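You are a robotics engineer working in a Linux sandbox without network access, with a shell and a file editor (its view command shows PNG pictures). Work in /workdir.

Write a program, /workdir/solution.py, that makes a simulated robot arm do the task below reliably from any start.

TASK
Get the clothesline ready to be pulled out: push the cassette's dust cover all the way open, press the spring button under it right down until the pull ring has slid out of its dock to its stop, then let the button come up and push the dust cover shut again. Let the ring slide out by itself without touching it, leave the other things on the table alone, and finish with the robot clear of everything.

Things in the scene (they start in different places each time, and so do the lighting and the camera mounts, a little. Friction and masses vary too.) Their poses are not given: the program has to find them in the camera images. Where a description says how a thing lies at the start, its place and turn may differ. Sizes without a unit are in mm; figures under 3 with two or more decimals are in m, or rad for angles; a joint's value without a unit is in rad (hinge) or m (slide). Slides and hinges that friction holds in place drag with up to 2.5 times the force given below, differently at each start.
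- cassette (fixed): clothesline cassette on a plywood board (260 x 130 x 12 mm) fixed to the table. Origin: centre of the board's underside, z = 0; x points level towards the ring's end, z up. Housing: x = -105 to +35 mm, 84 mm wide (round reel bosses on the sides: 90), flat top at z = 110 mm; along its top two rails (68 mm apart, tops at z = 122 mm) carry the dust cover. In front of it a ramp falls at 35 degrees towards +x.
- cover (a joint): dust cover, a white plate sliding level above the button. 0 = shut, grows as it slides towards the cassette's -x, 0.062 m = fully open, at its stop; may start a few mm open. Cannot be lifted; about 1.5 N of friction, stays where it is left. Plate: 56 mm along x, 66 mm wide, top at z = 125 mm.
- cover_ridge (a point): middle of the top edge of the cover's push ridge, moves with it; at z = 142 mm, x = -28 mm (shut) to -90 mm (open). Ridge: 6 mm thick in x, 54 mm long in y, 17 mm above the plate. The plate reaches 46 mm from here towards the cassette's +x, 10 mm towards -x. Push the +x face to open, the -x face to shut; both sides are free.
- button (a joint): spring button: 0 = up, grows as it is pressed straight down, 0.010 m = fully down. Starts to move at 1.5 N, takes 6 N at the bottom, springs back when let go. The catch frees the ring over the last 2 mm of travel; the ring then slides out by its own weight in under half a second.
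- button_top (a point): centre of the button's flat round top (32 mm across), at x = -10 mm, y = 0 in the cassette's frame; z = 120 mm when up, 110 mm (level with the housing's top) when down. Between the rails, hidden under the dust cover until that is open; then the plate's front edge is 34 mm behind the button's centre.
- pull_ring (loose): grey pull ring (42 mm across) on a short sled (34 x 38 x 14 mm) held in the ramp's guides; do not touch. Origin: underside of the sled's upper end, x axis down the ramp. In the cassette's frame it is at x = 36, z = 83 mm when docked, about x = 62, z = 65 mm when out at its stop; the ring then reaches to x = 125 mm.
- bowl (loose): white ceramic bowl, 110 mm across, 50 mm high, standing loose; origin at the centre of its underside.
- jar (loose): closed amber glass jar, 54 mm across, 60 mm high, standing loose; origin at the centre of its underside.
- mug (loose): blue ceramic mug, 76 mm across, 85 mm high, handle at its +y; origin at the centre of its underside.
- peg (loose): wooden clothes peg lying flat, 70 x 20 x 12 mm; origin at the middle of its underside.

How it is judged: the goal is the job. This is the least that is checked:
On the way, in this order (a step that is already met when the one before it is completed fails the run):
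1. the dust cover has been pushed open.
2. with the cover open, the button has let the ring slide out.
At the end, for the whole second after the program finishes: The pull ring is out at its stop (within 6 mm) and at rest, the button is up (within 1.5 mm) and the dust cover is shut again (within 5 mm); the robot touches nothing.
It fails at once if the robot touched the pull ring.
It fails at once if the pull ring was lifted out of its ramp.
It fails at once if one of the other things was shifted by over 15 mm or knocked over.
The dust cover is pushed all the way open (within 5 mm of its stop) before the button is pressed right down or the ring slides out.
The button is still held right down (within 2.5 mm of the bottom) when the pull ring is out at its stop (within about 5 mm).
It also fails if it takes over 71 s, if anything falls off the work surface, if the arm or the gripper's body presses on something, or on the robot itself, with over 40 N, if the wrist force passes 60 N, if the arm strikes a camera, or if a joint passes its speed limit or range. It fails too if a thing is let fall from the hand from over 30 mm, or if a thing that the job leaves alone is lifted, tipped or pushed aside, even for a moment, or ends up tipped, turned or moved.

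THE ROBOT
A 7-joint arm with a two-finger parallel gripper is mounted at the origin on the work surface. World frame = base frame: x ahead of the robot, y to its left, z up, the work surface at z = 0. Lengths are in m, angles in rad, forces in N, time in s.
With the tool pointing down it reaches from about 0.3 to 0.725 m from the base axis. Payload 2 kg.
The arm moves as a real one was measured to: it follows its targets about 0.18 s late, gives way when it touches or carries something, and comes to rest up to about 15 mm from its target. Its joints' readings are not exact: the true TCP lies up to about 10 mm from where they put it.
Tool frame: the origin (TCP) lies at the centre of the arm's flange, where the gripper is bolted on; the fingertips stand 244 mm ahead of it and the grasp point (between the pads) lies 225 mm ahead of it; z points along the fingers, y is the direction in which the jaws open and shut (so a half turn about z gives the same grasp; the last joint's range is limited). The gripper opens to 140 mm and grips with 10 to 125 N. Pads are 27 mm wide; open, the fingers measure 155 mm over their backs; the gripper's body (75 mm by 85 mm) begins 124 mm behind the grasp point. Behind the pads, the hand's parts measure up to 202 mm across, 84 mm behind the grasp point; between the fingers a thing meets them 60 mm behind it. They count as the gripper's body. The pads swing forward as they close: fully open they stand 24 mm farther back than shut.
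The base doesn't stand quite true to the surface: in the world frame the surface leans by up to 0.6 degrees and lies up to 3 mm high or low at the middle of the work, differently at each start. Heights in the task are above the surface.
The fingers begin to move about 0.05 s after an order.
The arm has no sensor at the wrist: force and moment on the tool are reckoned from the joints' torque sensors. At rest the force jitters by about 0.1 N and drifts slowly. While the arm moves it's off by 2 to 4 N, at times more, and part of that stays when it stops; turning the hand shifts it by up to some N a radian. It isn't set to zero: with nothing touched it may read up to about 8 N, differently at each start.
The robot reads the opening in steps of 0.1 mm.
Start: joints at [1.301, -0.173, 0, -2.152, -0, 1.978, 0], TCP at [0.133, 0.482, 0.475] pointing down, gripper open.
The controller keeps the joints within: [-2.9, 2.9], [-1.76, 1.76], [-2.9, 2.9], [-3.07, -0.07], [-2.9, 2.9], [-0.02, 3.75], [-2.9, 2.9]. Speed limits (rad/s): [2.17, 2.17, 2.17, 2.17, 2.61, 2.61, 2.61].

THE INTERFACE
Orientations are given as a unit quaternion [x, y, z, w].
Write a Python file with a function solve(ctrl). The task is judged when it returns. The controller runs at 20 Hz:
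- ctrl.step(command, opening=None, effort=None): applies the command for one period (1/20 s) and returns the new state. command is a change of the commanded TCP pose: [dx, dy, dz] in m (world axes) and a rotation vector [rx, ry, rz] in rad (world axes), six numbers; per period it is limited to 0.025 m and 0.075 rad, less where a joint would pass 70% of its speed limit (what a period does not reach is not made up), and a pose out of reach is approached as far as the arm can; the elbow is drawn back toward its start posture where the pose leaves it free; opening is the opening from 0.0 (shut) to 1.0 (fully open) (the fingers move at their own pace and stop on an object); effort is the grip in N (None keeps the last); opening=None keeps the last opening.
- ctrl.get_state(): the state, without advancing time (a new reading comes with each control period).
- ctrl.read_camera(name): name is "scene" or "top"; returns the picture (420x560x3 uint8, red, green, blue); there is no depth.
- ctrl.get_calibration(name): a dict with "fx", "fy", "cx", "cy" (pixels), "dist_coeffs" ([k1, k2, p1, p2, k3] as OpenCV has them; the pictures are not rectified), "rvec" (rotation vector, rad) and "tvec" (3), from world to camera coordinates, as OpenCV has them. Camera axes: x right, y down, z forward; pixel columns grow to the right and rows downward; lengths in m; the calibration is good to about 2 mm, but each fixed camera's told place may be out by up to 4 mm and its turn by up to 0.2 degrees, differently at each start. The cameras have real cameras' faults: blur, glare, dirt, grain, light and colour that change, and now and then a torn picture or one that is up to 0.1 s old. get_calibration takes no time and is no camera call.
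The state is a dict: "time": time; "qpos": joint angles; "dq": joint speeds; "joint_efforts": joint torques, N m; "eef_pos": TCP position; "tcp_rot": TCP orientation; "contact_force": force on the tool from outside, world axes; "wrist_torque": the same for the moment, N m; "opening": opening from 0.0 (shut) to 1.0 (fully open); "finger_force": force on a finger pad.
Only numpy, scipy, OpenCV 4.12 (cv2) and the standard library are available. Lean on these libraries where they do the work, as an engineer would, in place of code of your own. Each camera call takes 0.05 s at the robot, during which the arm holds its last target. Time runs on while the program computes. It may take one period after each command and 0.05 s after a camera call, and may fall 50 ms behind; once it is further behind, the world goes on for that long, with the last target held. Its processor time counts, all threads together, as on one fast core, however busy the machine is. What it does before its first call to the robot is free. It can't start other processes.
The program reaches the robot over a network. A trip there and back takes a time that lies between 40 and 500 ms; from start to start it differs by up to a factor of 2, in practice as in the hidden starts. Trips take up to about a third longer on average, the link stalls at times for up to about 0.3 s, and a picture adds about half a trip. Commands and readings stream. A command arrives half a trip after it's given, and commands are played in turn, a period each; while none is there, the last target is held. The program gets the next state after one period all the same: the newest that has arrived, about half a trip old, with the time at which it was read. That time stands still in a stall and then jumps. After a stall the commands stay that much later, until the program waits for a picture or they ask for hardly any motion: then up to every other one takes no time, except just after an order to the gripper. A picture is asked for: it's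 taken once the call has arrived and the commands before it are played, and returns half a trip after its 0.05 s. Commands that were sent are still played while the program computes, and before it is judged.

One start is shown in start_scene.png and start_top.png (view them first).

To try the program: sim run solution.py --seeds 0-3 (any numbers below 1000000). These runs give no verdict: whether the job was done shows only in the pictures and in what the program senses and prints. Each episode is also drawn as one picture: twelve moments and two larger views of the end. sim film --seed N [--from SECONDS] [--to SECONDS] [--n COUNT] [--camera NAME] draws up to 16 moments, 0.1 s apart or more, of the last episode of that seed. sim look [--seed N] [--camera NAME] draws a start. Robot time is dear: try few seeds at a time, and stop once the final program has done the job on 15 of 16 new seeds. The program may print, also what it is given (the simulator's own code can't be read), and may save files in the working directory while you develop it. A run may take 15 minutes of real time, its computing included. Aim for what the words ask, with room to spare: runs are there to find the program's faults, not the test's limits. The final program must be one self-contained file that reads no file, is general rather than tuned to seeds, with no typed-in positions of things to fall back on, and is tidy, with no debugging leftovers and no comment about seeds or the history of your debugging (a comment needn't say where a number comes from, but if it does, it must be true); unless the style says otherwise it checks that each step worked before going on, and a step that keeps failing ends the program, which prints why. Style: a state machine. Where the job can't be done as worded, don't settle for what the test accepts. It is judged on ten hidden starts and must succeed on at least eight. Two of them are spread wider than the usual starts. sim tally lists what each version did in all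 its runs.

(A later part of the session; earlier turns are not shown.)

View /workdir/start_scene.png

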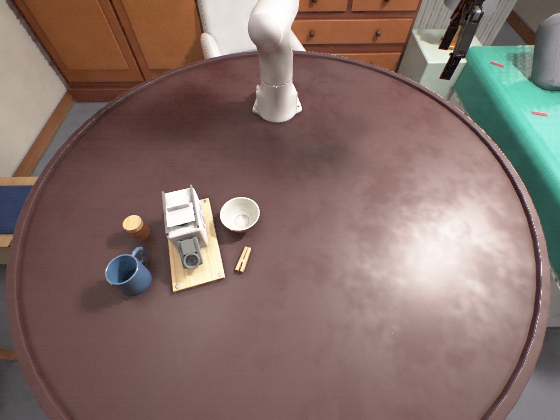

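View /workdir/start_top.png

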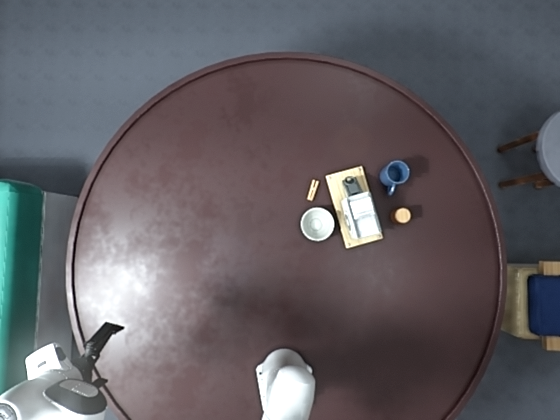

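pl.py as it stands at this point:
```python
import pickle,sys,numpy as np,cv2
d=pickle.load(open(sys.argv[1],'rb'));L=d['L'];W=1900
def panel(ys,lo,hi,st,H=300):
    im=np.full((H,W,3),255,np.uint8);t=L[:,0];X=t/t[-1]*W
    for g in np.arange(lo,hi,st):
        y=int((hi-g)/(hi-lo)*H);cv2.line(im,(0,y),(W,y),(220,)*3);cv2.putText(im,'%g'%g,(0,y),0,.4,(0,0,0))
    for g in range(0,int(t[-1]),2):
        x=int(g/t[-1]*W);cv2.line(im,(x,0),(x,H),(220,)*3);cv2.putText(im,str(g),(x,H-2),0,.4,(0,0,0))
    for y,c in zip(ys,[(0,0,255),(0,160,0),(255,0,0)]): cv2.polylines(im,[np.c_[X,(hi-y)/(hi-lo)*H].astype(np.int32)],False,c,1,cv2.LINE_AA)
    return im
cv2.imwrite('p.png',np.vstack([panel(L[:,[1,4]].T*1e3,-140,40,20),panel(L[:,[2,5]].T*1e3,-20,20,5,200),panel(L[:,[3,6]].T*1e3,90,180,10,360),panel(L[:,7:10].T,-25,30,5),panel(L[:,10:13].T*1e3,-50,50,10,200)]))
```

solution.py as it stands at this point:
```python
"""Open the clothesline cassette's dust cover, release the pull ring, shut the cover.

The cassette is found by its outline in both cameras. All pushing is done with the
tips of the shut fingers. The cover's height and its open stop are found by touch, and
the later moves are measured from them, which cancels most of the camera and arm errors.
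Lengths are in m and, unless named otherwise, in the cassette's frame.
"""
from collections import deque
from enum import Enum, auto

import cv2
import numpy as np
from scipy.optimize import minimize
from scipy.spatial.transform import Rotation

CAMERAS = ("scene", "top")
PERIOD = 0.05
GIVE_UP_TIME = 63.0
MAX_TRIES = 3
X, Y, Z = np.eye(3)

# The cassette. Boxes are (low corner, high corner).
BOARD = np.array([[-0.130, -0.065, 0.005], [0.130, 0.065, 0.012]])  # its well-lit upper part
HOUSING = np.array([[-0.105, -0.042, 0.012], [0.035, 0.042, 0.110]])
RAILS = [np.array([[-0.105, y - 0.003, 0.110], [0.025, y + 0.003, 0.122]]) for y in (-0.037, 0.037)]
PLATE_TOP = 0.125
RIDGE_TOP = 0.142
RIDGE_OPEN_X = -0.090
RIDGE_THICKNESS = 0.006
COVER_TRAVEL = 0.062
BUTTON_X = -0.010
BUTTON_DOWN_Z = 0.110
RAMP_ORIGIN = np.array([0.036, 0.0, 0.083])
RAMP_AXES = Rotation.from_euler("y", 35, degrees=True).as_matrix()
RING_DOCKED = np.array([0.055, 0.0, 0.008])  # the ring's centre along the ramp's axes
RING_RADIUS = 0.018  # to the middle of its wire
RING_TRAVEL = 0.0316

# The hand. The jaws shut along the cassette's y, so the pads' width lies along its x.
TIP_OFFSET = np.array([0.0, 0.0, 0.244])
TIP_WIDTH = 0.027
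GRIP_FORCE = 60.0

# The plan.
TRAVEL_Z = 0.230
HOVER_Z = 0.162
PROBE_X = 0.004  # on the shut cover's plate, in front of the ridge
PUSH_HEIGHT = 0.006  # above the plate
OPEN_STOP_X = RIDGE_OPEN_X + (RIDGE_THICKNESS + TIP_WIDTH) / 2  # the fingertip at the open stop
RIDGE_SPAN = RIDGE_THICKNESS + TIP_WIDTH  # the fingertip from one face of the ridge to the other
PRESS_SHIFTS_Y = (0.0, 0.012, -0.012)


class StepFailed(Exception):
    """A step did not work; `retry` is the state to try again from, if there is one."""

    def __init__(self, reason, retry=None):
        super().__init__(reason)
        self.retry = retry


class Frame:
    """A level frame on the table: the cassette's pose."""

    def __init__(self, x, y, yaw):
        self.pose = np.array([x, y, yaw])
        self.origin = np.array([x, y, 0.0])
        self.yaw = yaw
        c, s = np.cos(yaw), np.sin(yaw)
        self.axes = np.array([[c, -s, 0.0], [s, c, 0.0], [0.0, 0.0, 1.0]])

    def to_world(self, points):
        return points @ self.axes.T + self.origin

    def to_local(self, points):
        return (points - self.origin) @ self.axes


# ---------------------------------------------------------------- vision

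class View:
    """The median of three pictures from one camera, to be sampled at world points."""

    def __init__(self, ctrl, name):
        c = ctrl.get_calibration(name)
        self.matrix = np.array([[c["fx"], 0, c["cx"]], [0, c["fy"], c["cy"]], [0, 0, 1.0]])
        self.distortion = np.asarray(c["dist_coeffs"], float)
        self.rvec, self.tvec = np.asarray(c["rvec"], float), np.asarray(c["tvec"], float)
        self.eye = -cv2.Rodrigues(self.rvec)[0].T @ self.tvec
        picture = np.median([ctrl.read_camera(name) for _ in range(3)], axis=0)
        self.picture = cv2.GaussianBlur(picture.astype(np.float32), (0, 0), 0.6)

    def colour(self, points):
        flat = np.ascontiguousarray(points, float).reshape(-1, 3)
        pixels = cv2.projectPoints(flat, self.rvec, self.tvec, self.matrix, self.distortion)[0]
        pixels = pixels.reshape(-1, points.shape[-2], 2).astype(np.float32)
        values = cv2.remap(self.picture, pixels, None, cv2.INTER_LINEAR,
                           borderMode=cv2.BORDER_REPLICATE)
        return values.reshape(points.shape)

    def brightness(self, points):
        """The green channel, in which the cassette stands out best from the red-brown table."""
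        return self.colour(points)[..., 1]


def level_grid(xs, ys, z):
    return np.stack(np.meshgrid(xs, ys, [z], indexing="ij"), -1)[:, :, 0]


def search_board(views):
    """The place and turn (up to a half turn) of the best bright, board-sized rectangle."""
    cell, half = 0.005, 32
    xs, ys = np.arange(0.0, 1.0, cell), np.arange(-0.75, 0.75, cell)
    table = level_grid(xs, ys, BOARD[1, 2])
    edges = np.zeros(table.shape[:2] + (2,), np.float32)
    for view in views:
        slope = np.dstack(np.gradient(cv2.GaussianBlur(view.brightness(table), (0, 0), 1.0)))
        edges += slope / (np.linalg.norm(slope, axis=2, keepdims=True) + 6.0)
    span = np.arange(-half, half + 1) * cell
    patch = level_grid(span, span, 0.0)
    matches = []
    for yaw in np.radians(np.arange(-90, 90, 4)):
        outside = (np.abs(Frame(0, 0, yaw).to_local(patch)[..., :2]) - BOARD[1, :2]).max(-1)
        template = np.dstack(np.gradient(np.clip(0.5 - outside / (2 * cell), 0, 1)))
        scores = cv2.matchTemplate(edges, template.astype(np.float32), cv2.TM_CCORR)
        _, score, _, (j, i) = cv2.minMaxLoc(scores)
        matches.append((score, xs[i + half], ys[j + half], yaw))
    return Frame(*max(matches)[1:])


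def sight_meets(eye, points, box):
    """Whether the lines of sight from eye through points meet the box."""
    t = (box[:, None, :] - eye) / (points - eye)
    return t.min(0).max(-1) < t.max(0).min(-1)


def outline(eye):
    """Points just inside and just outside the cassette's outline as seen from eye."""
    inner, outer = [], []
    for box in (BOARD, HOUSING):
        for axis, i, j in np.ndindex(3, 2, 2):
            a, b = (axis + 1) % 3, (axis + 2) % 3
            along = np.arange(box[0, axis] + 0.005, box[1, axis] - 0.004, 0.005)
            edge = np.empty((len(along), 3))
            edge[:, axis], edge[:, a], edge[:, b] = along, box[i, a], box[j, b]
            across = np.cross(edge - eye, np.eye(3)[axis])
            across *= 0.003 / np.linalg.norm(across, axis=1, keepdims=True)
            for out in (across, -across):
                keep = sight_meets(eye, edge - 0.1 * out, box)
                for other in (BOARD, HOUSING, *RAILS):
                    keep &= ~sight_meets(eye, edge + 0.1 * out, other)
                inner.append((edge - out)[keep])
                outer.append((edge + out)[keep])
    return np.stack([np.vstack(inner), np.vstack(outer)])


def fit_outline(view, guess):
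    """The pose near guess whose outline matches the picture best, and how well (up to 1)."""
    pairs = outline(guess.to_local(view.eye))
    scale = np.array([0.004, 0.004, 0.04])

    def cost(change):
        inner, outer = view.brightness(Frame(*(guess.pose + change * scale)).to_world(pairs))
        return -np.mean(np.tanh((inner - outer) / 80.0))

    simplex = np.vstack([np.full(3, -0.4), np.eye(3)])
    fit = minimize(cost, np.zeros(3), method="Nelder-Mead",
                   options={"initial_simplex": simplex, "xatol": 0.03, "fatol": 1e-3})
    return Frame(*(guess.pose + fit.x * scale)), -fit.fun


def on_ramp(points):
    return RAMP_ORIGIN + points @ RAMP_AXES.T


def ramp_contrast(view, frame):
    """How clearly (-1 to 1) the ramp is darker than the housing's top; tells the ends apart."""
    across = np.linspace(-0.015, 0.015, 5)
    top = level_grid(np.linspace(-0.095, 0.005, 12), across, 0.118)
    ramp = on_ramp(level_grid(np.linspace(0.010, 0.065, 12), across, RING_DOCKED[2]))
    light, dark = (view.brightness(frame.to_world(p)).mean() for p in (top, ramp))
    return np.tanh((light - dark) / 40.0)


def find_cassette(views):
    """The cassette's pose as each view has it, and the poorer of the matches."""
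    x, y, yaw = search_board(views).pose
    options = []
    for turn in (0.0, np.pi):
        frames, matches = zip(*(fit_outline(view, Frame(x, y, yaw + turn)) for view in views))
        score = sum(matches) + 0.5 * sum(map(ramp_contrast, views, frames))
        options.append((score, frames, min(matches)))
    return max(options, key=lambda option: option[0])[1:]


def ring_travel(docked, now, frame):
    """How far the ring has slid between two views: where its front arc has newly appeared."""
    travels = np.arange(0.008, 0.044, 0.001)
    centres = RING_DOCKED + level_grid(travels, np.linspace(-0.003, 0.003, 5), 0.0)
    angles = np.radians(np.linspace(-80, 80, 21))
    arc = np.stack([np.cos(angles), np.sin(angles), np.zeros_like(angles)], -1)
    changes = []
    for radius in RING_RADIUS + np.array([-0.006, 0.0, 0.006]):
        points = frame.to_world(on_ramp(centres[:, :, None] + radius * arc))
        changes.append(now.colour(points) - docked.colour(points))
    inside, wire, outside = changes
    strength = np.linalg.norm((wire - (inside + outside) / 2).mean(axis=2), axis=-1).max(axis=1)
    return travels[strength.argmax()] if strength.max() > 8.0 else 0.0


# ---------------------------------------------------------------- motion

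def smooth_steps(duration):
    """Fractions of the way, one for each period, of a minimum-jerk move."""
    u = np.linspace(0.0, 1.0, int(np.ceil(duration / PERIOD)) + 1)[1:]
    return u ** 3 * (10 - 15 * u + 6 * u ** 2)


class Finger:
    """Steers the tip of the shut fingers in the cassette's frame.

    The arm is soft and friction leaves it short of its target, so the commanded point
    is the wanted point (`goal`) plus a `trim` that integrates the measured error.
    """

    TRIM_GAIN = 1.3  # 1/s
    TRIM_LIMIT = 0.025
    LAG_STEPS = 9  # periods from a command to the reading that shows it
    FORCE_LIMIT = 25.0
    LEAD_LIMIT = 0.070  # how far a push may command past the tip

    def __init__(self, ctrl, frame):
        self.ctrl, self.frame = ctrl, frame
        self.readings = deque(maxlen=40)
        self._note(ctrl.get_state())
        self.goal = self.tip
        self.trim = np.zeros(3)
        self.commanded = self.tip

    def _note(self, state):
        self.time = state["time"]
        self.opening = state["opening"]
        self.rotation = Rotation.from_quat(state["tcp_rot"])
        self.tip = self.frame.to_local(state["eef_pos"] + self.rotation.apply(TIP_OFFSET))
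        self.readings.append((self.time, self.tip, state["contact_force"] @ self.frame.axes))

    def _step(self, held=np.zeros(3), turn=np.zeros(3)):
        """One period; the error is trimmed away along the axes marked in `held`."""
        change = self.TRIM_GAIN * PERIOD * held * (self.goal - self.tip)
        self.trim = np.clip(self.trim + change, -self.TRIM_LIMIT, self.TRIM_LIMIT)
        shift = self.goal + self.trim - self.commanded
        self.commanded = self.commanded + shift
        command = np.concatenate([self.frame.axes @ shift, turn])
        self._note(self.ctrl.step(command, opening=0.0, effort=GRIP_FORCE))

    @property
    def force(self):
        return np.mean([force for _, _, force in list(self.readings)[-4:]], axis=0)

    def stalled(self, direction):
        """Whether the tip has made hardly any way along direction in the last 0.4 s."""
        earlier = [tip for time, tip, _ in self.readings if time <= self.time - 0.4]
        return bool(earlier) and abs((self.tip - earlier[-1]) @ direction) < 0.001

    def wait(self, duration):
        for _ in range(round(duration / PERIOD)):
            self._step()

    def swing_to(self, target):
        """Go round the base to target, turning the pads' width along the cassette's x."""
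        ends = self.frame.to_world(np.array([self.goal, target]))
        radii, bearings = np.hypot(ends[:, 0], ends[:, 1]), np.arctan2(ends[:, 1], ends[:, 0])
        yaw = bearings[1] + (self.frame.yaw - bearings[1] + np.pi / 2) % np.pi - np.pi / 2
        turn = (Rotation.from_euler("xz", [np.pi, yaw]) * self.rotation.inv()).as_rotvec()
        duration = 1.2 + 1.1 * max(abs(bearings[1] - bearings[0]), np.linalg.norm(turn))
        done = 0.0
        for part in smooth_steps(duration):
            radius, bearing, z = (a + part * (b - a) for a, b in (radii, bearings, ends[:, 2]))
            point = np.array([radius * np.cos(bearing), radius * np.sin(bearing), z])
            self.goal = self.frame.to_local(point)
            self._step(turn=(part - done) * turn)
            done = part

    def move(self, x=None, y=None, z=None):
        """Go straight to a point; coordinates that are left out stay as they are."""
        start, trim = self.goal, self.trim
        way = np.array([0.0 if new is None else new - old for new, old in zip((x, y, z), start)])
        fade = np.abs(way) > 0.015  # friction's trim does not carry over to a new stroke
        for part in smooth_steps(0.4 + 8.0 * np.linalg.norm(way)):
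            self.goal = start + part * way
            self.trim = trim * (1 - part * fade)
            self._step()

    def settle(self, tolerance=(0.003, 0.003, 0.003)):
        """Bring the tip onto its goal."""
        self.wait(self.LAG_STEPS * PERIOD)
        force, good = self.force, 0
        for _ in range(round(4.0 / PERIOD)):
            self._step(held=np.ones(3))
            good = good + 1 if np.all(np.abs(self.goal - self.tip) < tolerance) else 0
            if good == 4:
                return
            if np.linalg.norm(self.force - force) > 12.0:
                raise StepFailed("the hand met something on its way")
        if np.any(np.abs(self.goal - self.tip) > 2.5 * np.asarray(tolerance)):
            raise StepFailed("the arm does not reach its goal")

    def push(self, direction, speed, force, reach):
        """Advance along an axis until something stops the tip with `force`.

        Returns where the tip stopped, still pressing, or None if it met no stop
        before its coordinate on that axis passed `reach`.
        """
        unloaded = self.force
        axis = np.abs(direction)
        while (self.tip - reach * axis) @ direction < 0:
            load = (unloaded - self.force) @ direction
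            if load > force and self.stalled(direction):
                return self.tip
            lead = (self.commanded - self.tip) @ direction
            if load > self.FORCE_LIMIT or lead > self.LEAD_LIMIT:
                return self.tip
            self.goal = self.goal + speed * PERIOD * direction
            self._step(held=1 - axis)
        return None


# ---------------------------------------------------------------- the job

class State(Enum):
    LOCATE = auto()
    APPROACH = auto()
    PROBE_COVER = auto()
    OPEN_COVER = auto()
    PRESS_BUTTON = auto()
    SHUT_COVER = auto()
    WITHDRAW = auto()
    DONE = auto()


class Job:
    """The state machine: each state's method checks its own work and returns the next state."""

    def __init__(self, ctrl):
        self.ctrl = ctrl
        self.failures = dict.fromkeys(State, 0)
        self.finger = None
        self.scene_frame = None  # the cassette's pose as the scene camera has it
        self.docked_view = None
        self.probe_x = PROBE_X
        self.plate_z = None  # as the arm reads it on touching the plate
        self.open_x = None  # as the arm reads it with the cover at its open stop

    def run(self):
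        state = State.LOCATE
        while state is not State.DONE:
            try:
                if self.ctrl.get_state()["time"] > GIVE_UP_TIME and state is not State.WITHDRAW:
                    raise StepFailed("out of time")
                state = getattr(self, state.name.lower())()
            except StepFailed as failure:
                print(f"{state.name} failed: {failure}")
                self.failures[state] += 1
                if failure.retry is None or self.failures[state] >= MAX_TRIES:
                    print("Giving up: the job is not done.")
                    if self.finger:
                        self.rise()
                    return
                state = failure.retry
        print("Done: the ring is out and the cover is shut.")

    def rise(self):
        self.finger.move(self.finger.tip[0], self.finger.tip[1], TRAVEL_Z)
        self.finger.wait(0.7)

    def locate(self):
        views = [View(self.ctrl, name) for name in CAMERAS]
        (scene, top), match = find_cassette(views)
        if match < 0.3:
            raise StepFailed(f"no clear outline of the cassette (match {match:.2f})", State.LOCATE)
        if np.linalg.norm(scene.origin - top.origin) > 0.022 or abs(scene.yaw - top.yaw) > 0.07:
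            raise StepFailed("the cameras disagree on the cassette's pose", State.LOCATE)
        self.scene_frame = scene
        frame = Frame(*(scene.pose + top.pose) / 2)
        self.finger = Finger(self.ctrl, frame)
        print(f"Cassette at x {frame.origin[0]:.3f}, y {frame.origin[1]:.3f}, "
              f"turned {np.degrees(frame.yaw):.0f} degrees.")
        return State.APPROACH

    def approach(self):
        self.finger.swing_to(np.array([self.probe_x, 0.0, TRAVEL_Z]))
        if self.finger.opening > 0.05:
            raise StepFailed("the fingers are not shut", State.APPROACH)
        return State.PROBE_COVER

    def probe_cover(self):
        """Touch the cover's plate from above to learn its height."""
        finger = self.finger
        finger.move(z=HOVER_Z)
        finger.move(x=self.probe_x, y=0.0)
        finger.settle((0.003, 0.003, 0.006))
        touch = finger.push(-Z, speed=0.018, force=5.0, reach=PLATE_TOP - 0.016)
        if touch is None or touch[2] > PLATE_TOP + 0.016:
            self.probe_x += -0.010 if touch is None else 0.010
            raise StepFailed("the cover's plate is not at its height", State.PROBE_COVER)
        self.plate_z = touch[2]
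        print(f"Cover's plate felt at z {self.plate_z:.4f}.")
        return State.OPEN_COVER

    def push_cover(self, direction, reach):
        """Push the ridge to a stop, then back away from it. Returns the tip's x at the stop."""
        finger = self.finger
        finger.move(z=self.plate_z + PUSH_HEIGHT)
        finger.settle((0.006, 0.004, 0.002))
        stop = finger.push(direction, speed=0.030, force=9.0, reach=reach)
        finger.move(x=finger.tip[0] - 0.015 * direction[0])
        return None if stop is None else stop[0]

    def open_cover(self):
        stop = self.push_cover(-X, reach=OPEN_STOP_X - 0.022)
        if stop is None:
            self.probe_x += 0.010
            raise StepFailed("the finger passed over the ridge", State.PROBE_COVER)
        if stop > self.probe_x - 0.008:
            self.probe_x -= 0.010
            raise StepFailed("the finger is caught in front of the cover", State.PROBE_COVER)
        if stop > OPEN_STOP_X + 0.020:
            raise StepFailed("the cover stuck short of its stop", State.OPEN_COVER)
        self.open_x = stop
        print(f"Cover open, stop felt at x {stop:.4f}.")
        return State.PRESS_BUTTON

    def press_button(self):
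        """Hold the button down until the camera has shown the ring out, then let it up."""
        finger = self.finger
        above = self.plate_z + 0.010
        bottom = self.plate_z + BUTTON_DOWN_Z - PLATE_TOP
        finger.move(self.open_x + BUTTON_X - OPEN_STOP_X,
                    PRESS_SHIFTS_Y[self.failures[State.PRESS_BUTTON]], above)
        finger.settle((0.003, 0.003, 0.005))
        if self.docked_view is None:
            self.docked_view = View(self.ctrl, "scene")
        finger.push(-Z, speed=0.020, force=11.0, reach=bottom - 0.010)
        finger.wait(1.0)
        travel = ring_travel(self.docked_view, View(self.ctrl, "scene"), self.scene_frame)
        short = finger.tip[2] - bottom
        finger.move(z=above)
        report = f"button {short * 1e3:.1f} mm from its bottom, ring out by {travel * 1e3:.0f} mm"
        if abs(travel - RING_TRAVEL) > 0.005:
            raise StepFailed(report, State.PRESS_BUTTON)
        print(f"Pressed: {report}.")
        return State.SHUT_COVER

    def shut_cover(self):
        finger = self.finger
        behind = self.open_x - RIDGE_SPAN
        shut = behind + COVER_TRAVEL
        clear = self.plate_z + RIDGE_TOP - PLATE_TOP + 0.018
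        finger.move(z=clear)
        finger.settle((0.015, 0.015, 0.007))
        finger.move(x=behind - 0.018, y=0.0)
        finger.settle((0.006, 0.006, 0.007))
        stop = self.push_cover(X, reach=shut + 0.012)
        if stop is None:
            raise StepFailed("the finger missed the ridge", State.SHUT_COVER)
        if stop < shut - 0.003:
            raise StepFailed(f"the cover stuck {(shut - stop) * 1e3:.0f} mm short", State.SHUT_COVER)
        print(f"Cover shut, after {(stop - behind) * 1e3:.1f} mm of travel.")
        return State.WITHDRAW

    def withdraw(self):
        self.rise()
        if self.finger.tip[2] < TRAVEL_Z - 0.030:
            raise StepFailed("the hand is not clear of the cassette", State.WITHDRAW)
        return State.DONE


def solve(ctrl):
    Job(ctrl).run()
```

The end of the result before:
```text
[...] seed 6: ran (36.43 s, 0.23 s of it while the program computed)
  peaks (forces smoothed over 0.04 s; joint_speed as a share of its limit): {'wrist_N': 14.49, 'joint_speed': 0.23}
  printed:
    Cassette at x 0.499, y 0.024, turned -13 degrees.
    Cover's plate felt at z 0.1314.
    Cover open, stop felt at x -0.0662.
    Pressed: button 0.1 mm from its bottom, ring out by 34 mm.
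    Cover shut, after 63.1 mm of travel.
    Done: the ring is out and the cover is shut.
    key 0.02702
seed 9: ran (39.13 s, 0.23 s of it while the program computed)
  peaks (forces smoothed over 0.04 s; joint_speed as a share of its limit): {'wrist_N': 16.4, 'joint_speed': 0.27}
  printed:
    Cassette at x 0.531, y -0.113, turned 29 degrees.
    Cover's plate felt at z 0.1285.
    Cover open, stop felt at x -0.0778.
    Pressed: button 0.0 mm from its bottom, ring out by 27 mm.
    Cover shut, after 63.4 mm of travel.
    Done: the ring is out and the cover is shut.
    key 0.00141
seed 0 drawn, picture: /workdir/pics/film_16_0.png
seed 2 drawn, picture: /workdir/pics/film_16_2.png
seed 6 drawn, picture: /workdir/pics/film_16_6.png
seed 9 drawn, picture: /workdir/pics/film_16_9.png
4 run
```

```bash
cd /workdir; cat > v4.py <<'E'
import pickle,sys
from solution import *
class C:
    def __init__(s,cal,ims): s.c=cal;s.i=iter(ims)
    def get_calibration(s,n): return s.c[n]
    def read_camera(s,n): return next(s.i)
def load(f):
    d=pickle.load(open(f,'rb'));p=d['pics'];mk=lambda ims:View(C(d['cal'],[i[1] for i in ims]),'scene')
    return d,Frame(*d['S']),mk(p[0:3]),mk(p[6:9]),mk(p[-4:-1]),mk([p[-1]]*3)
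if __name__=='__main__':
  rows=[]
  for f in sys.argv[1:]:
    d,F,v0,a,b,e=load(f);t=[]
    for im in (d['pics'][-2][1],d['pics'][-1][1]):
        c=cv2.projectPoints(F.to_world(np.array([[0.01,0,.09]])),a.rvec,a.tvec,a.matrix,a.distortion)[0].ravel();S=2.6
        M=np.array([[S,0,150-S*c[0]],[0,S,150-S*c[1]]]);t.append(cv2.warpAffine(im,M,(300,300),flags=cv2.INTER_CUBIC))
    G=F.to_world(on_ramp(level_grid(np.arange(-.01,.125,.00045)[:300],np.arange(-.036,.036,.00045),.008)))
    t+=[a.colour(G),b.colour(G)]
    r=np.ascontiguousarray(np.clip(np.hstack(t),0,255).astype(np.uint8)[...,::-1]);cv2.putText(r,f[7:14],(5,20),0,.6,(0,255,255));rows.append(r)
  if len(rows)%2: rows.append(rows[0]*0)
  cv2.imwrite('z.png',np.vstack([np.hstack(rows[i:i+2]) for i in range(0,len(rows),2)]))
E
python v4.py data/r_*; python pl.py data/r_0.00992.pkl
```

View /workdir/z.png

View /workdir/p.png

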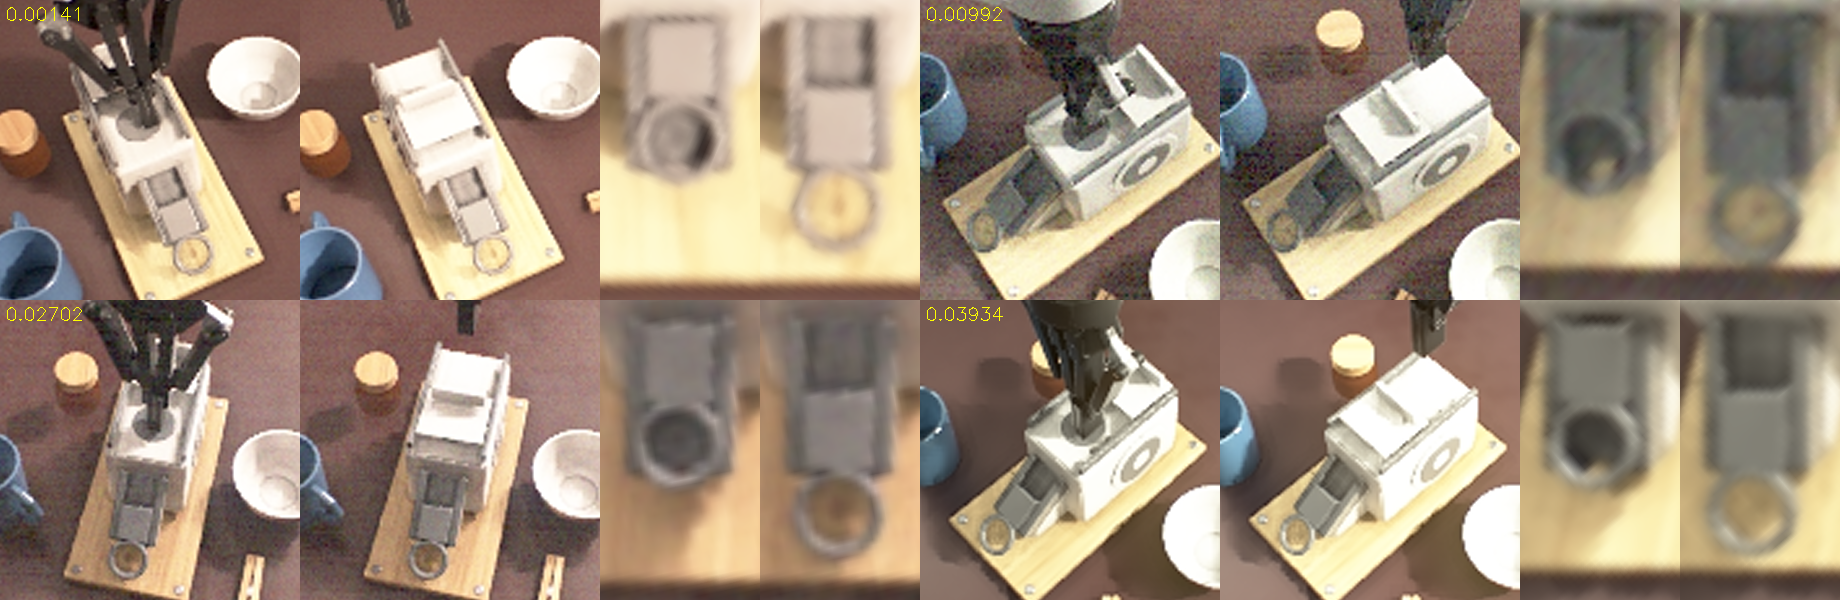

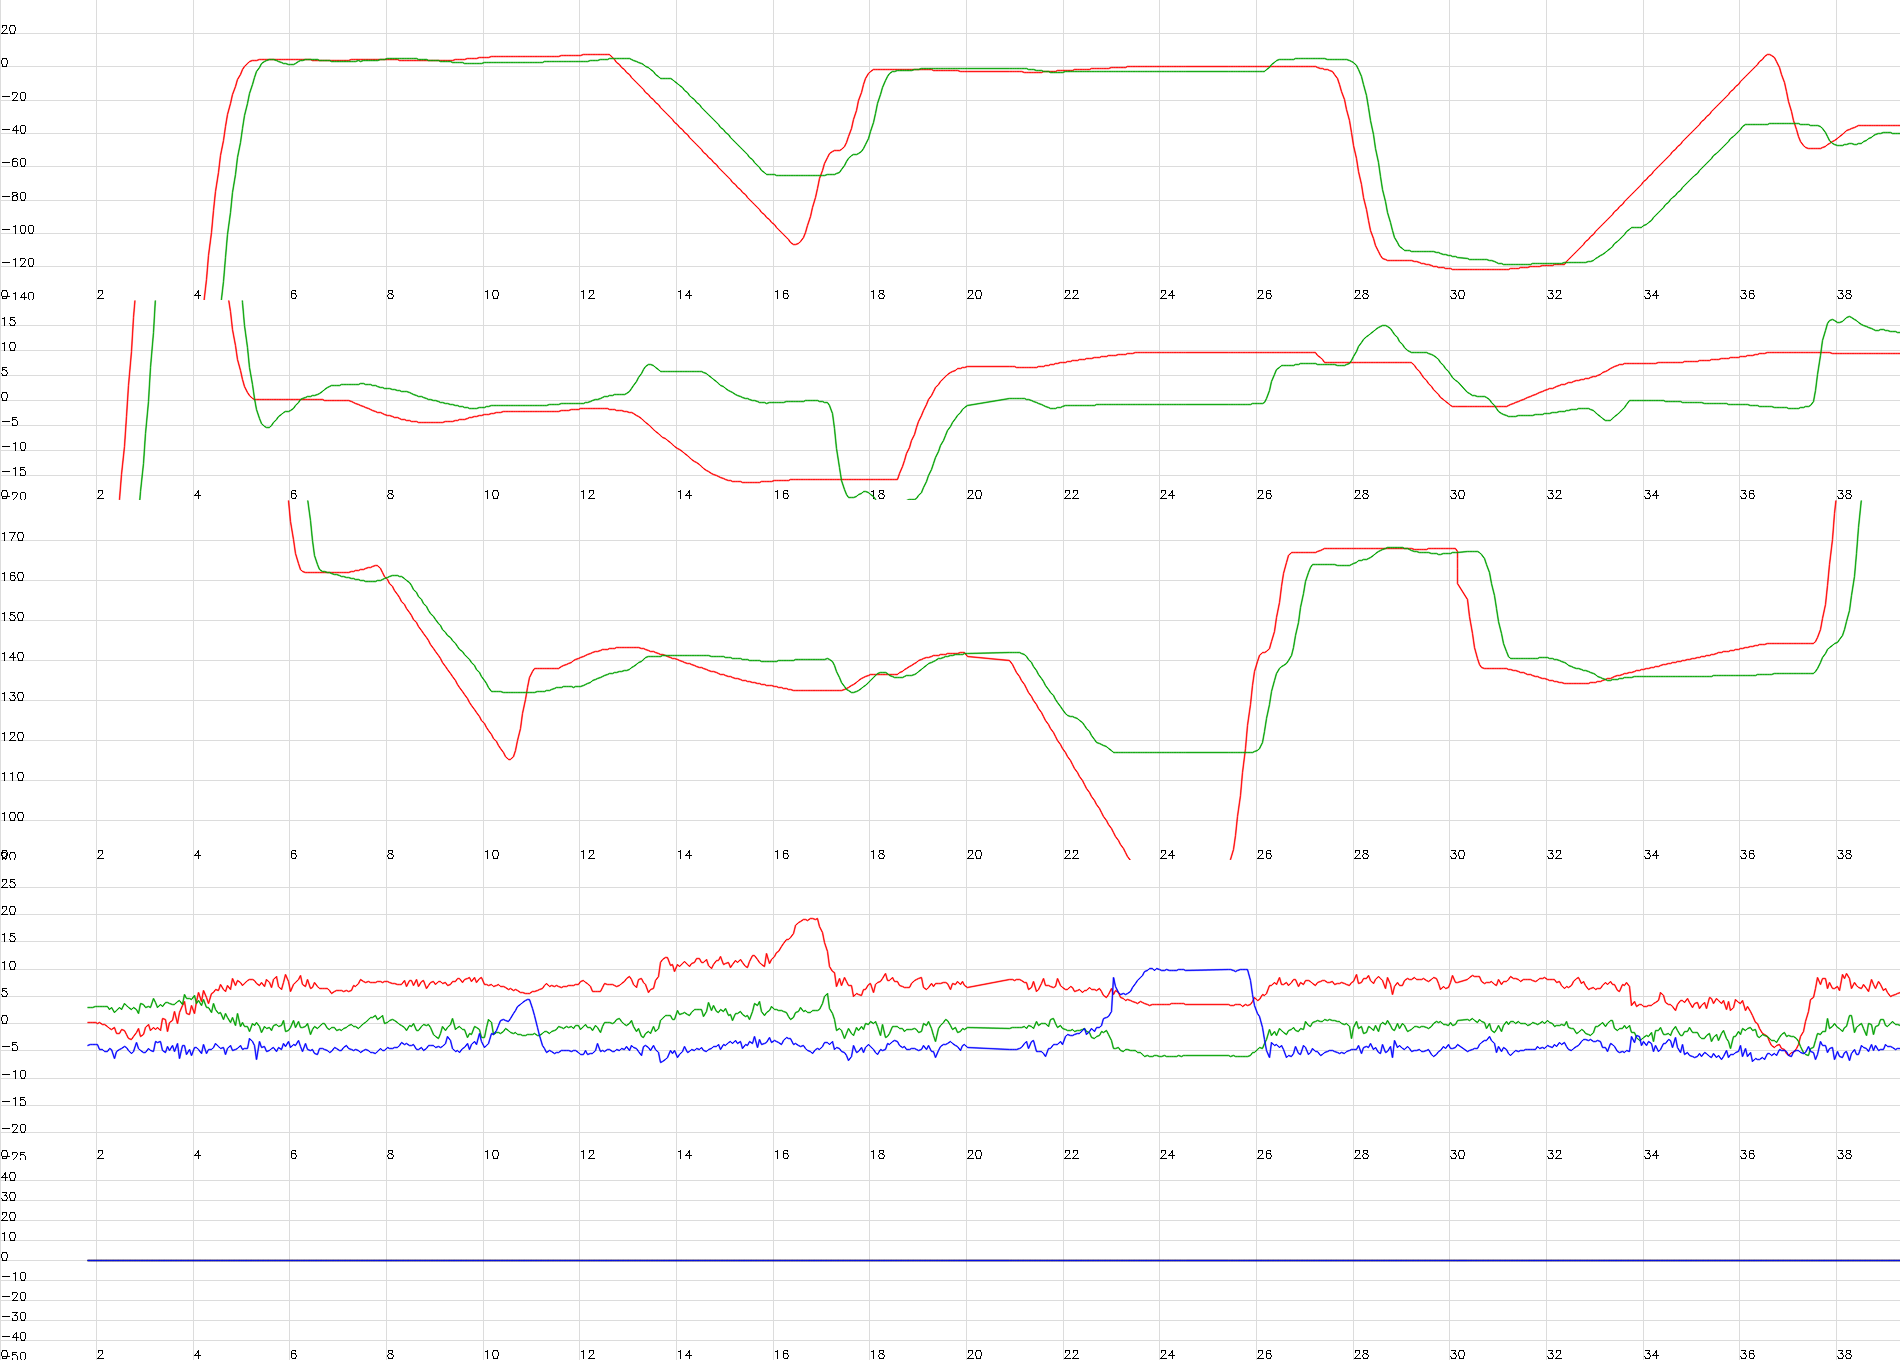

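```bash
cd /workdir; python - <<'E'
s=open('solution.py').read()
def rep(a,b):
    global s
    assert s.count(a)==1,a
    s=s.replace(a,b)
rep("GIVE_UP_TIME = 63.0","GIVE_UP_TIME = 60.0")
rep('''`retry` is the state to try again from, if there is one."""''','''`retry` is the state to go back to, if not the step's own."""''')
rep('''    """The cassette's pose as each view has it, and the poorer of the matches."""''','''    """The cassette's pose as each view has it, and how well each matches."""''')
rep("frames, min(matches)))","frames, matches))")
rep('''    LAG_STEPS = 9  # periods from a command to the reading that shows it
''','''    LAG = 0.45  # s from a command to the reading that shows it
''')
rep('''        """Go straight to a point; coordinates that are left out stay as they are."""
        start, trim = self.goal, self.trim
        way = np.array([0.0 if new is None else new - old for new, old in zip((x, y, z), start)])
        fade = np.abs(way) > 0.015  # friction's trim does not carry over to a new stroke
        for part in smooth_steps(0.4 + 8.0 * np.linalg.norm(way)):
            self.goal = start + part * way
            self.trim = trim * (1 - part * fade)
            self._step()
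''','''        """Go straight to a point; coordinates that are left out stay as they are."""
        start, trim = self.goal, self.trim
        way = np.array([0.0 if new is None else new - old for new, old in zip((x, y, z), start)])
        new_stroke = np.linalg.norm(way) > 0.015  # friction's trim does not carry over to one
        for part in smooth_steps(0.4 + 8.0 * np.linalg.norm(way)):
            self.goal = start + part * way
            self.trim = trim * (1 - part * new_stroke)
            self._step()
''')
rep('''        self.wait(self.LAG_STEPS * PERIOD)
        force, good = self.force, 0
''','''        self.wait(self.LAG)
        good = 0
''')
rep('''            if np.linalg.norm(self.force - force) > 12.0:
                raise StepFailed("the hand met something on its way")
''','')
rep('''        while state is not State.DONE:
            try:
                if self.ctrl.get_state()["time"] > GIVE_UP_TIME and state is not State.WITHDRAW:
                    raise StepFailed("out of time")
                state = getattr(self, state.name.lower())()
            except StepFailed as failure:
                print(f"{state.name} failed: {failure}")
                self.failures[state] += 1
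                if failure.retry is None or self.failures[state] >= MAX_TRIES:
                    print("Giving up: the job is not done.")
                    if self.finger:
                        self.rise()
                    return
                state = failure.retry
        print("Done: the ring is out and the cover is shut.")

    def rise(self):
        self.finger.move(self.finger.tip[0], self.finger.tip[1], TRAVEL_Z)
''','''        while state is not State.DONE:
            if self.ctrl.get_state()["time"] > GIVE_UP_TIME and state is not State.WITHDRAW:
                return self.give_up(f"no time is left for {state.name}")
            try:
                state = getattr(self, state.name.lower())()
            except StepFailed as failure:
                print(f"{state.name} failed: {failure}.")
                self.failures[state] += 1
                if self.failures[state] >= MAX_TRIES:
                    return self.give_up(f"{state.name} keeps failing")
                state = failure.retry or state
        print("Done: the ring is out and the cover is shut.")

    def give_up(self, reason):
        print(f"Giving up: {reason}.")
        if self.finger:
            self.rise()

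    def rise(self):
        self.finger.move(z=TRAVEL_Z)
''')
a=s.index("        (scene, top), match = find");b=s.index("        self.finger = Finger(")
s=s[:a]+'''        (scene, top), matches = find_cassette(views)
        agree = np.linalg.norm(scene.origin - top.origin) < 0.020 and abs(scene.yaw - top.yaw) < 0.06
        if agree and min(matches) > 0.3:
            frame, self.scene_frame = Frame(*(scene.pose + top.pose) / 2), scene
        elif max(matches) > 0.55:
            print("Only one camera shows the cassette clearly.")
            frame = self.scene_frame = (scene, top)[np.argmax(matches)]
        else:
            raise StepFailed("no clear outline of the cassette in the pictures")
'''+s[b:]
rep('not shut", State.APPROACH)','not shut")')
rep('its height", State.PROBE_COVER)','its height")')
rep('its stop", State.OPEN_COVER)','its stop")')
rep('StepFailed(report, State.PRESS_BUTTON)','StepFailed(report)')
rep('the ridge", State.SHUT_COVER)','the ridge")')
rep('mm short", State.SHUT_COVER)','mm short")')
rep('cassette", State.WITHDRAW)','cassette")')
rep('''        finger.move(x=finger.tip[0] - 0.015 * direction[0])
''','''        finger.move(x=finger.tip[0] - 0.015 * direction[0], z=self.plate_z + 2 * PUSH_HEIGHT)
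''')
rep("then back away from it.","then back up and away.")
rep("abs(travel - RING_TRAVEL) > 0.005","abs(travel - RING_TRAVEL) > 0.008")
rep("above = self.plate_z + 0.010","above = self.plate_z + 2 * PUSH_HEIGHT")
open('solution.py','w').write(s)
E
cat > t2.py <<'E'
import sys,glob,inspect,solution
from v4 import *
exec(inspect.getsource(ring_travel).replace("return travels[strength.argmax()] if strength.max() > 8.0 else 0.0","return int(round(travels[strength.argmax()]*1e3)),int(strength.max())"))
for f in sys.argv[1:]:
    d,F,v0,a,b,e=load(f);p=d['pics'];one=lambda k:View(C(d['cal'],[p[k][1]]*3),'scene');L=d['L']
    t=L[:,4:7];m=(t[:,0]<d['open']+.045)&(t[:,0]>d['open']-.02)&(t[:,2]<d['plate']+.017)
    print(f[7:14],'out',ring_travel(a,b,F),'null',ring_travel(one(6),one(8),F),ring_travel(v0,a,F),'height over plate %.1f'%((t[m,2].min()-d['plate'])*1e3),'|y| %.0f'%(abs(t[m,1]).max()*1e3),'q',L[:,-7:].min(0).round(1)[[3,5,6]],L[:,-7:].max(0).round(1)[[3,5,6]])
E
python t2.py data/r_*; mkdir -p old; mv data/r_* old; cat solution.py wrap.txt > dev.py && sim run dev.py --seeds 0,1,7,8 | grep -v drawn; python t2.py data/r_*;python v4.py data/r_*; python pl.py data/r_0.00992.pkl
```

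View /workdir/z.png

View /workdir/p.png

```text
0.00141 out (27, 54) null (42, 0) (8, 7) height over plate 2.1 |y| 8 q [-2.4  2.  -0.9] [-2.   2.3  0. ]
0.00992 out (33, 55) null (8, 7) (42, 9) height over plate -0.1 |y| 21 q [-2.2  1.9 -0. ] [-1.6  2.2  0.9]
0.02702 out (34, 59) null (38, 3) (8, 15) height over plate 1.0 |y| 3 q [-2.6  2.  -0. ] [-2.1  2.3  0.3]
0.03934 out (31, 52) null (39, 3) (12, 1) height over plate 0.2 |y| 15 q [-2.4  2.  -0. ] [-1.9  2.3  0.8]
seed 0: ran (39.92 s, 0.24 s of it while the program computed)
  peaks (forces smoothed over 0.04 s; joint_speed as a share of its limit): {'wrist_N': 15.12, 'joint_speed': 0.23}
  printed:
    Cassette at x 0.639, y -0.047, turned -50 degrees.
    Cover's plate felt at z 0.1319.
    Cover open, stop felt at x -0.0654.
    Pressed: button -0.2 mm from its bottom, ring out by 33 mm.
    Cover shut, after 64.0 mm of travel.
    Done: the ring is out and the cover is shut.
    key 0.00992
seed 1: ran (43.23 s, 0.23 s of it while the program computed)
  peaks (forces smoothed over 0.04 s; joint_speed as a share of its limit): {'wrist_N': 16.2, 'joint_speed': 0.25}
  printed:
    Cassette at x 0.601, y 0.131, turned 46 degrees.
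    Cover's plate felt at z 0.1285.
    Cover open, stop felt at x -0.0763.
    PRESS_BUTTON failed: button -0.1 mm from its bottom, ring out by 8 mm.
    PRESS_BUTTON failed: button -0.2 mm from its bottom, ring out by 8 mm.
    PRESS_BUTTON failed: button -0.2 mm from its bottom, ring out by 8 mm.
    Giving up: PRESS_BUTTON keeps failing.
    key 0.04373
seed 7: ran (39.66 s, 0.2 s of it while the program computed)
  peaks (forces smoothed over 0.04 s; joint_speed as a share of its limit): {'wrist_N': 15.4, 'joint_speed': 0.19}
  printed:
    Cassette at x 0.592, y 0.260, turned -28 degrees.
    Cover's plate felt at z 0.1333.
    Cover open, stop felt at x -0.0641.
    Pressed: button -0.2 mm from its bottom, ring out by 32 mm.
    Cover shut, after 64.4 mm of travel.
    Done: the ring is out and the cover is shut.
    key 0.00663
seed 8: ran (37.58 s, 0.23 s of it while the program computed)
  peaks (forces smoothed over 0.04 s; joint_speed as a share of its limit): {'wrist_N': 14.5, 'joint_speed': 0.22}
  printed:
    Cassette at x 0.550, y 0.169, turned 29 degrees.
    Cover's plate felt at z 0.1286.
    Cover open, stop felt at x -0.0726.
    Pressed: button -0.1 mm from its bottom, ring out by 29 mm.
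    Cover shut, after 63.0 mm of travel.
    Done: the ring is out and the cover is shut.
    key 0.02595
4 run
0.00663 out (32, 78) null (42, 0) (41, 0) height over plate 3.7 |y| 7 q [-2.2  1.9 -0. ] [-1.6  2.2  1.1]
0.00992 out (33, 56) null (34, 5) (33, 6) height over plate 3.1 |y| 6 q [-2.2  1.9 -0. ] [-1.6  2.2  0.9]
0.02595 out (29, 73) null (8, 0) (8, 2) height over plate 3.7 |y| 3 q [-2.4  2.  -0.3] [-1.9  2.3  0. ]
0.04373 out (8, 63) null (40, 1) (9, 8) height over plate 8.1 |y| 5 q [-2.2  1.9 -0.7] [-1.7  2.3  0. ]
```

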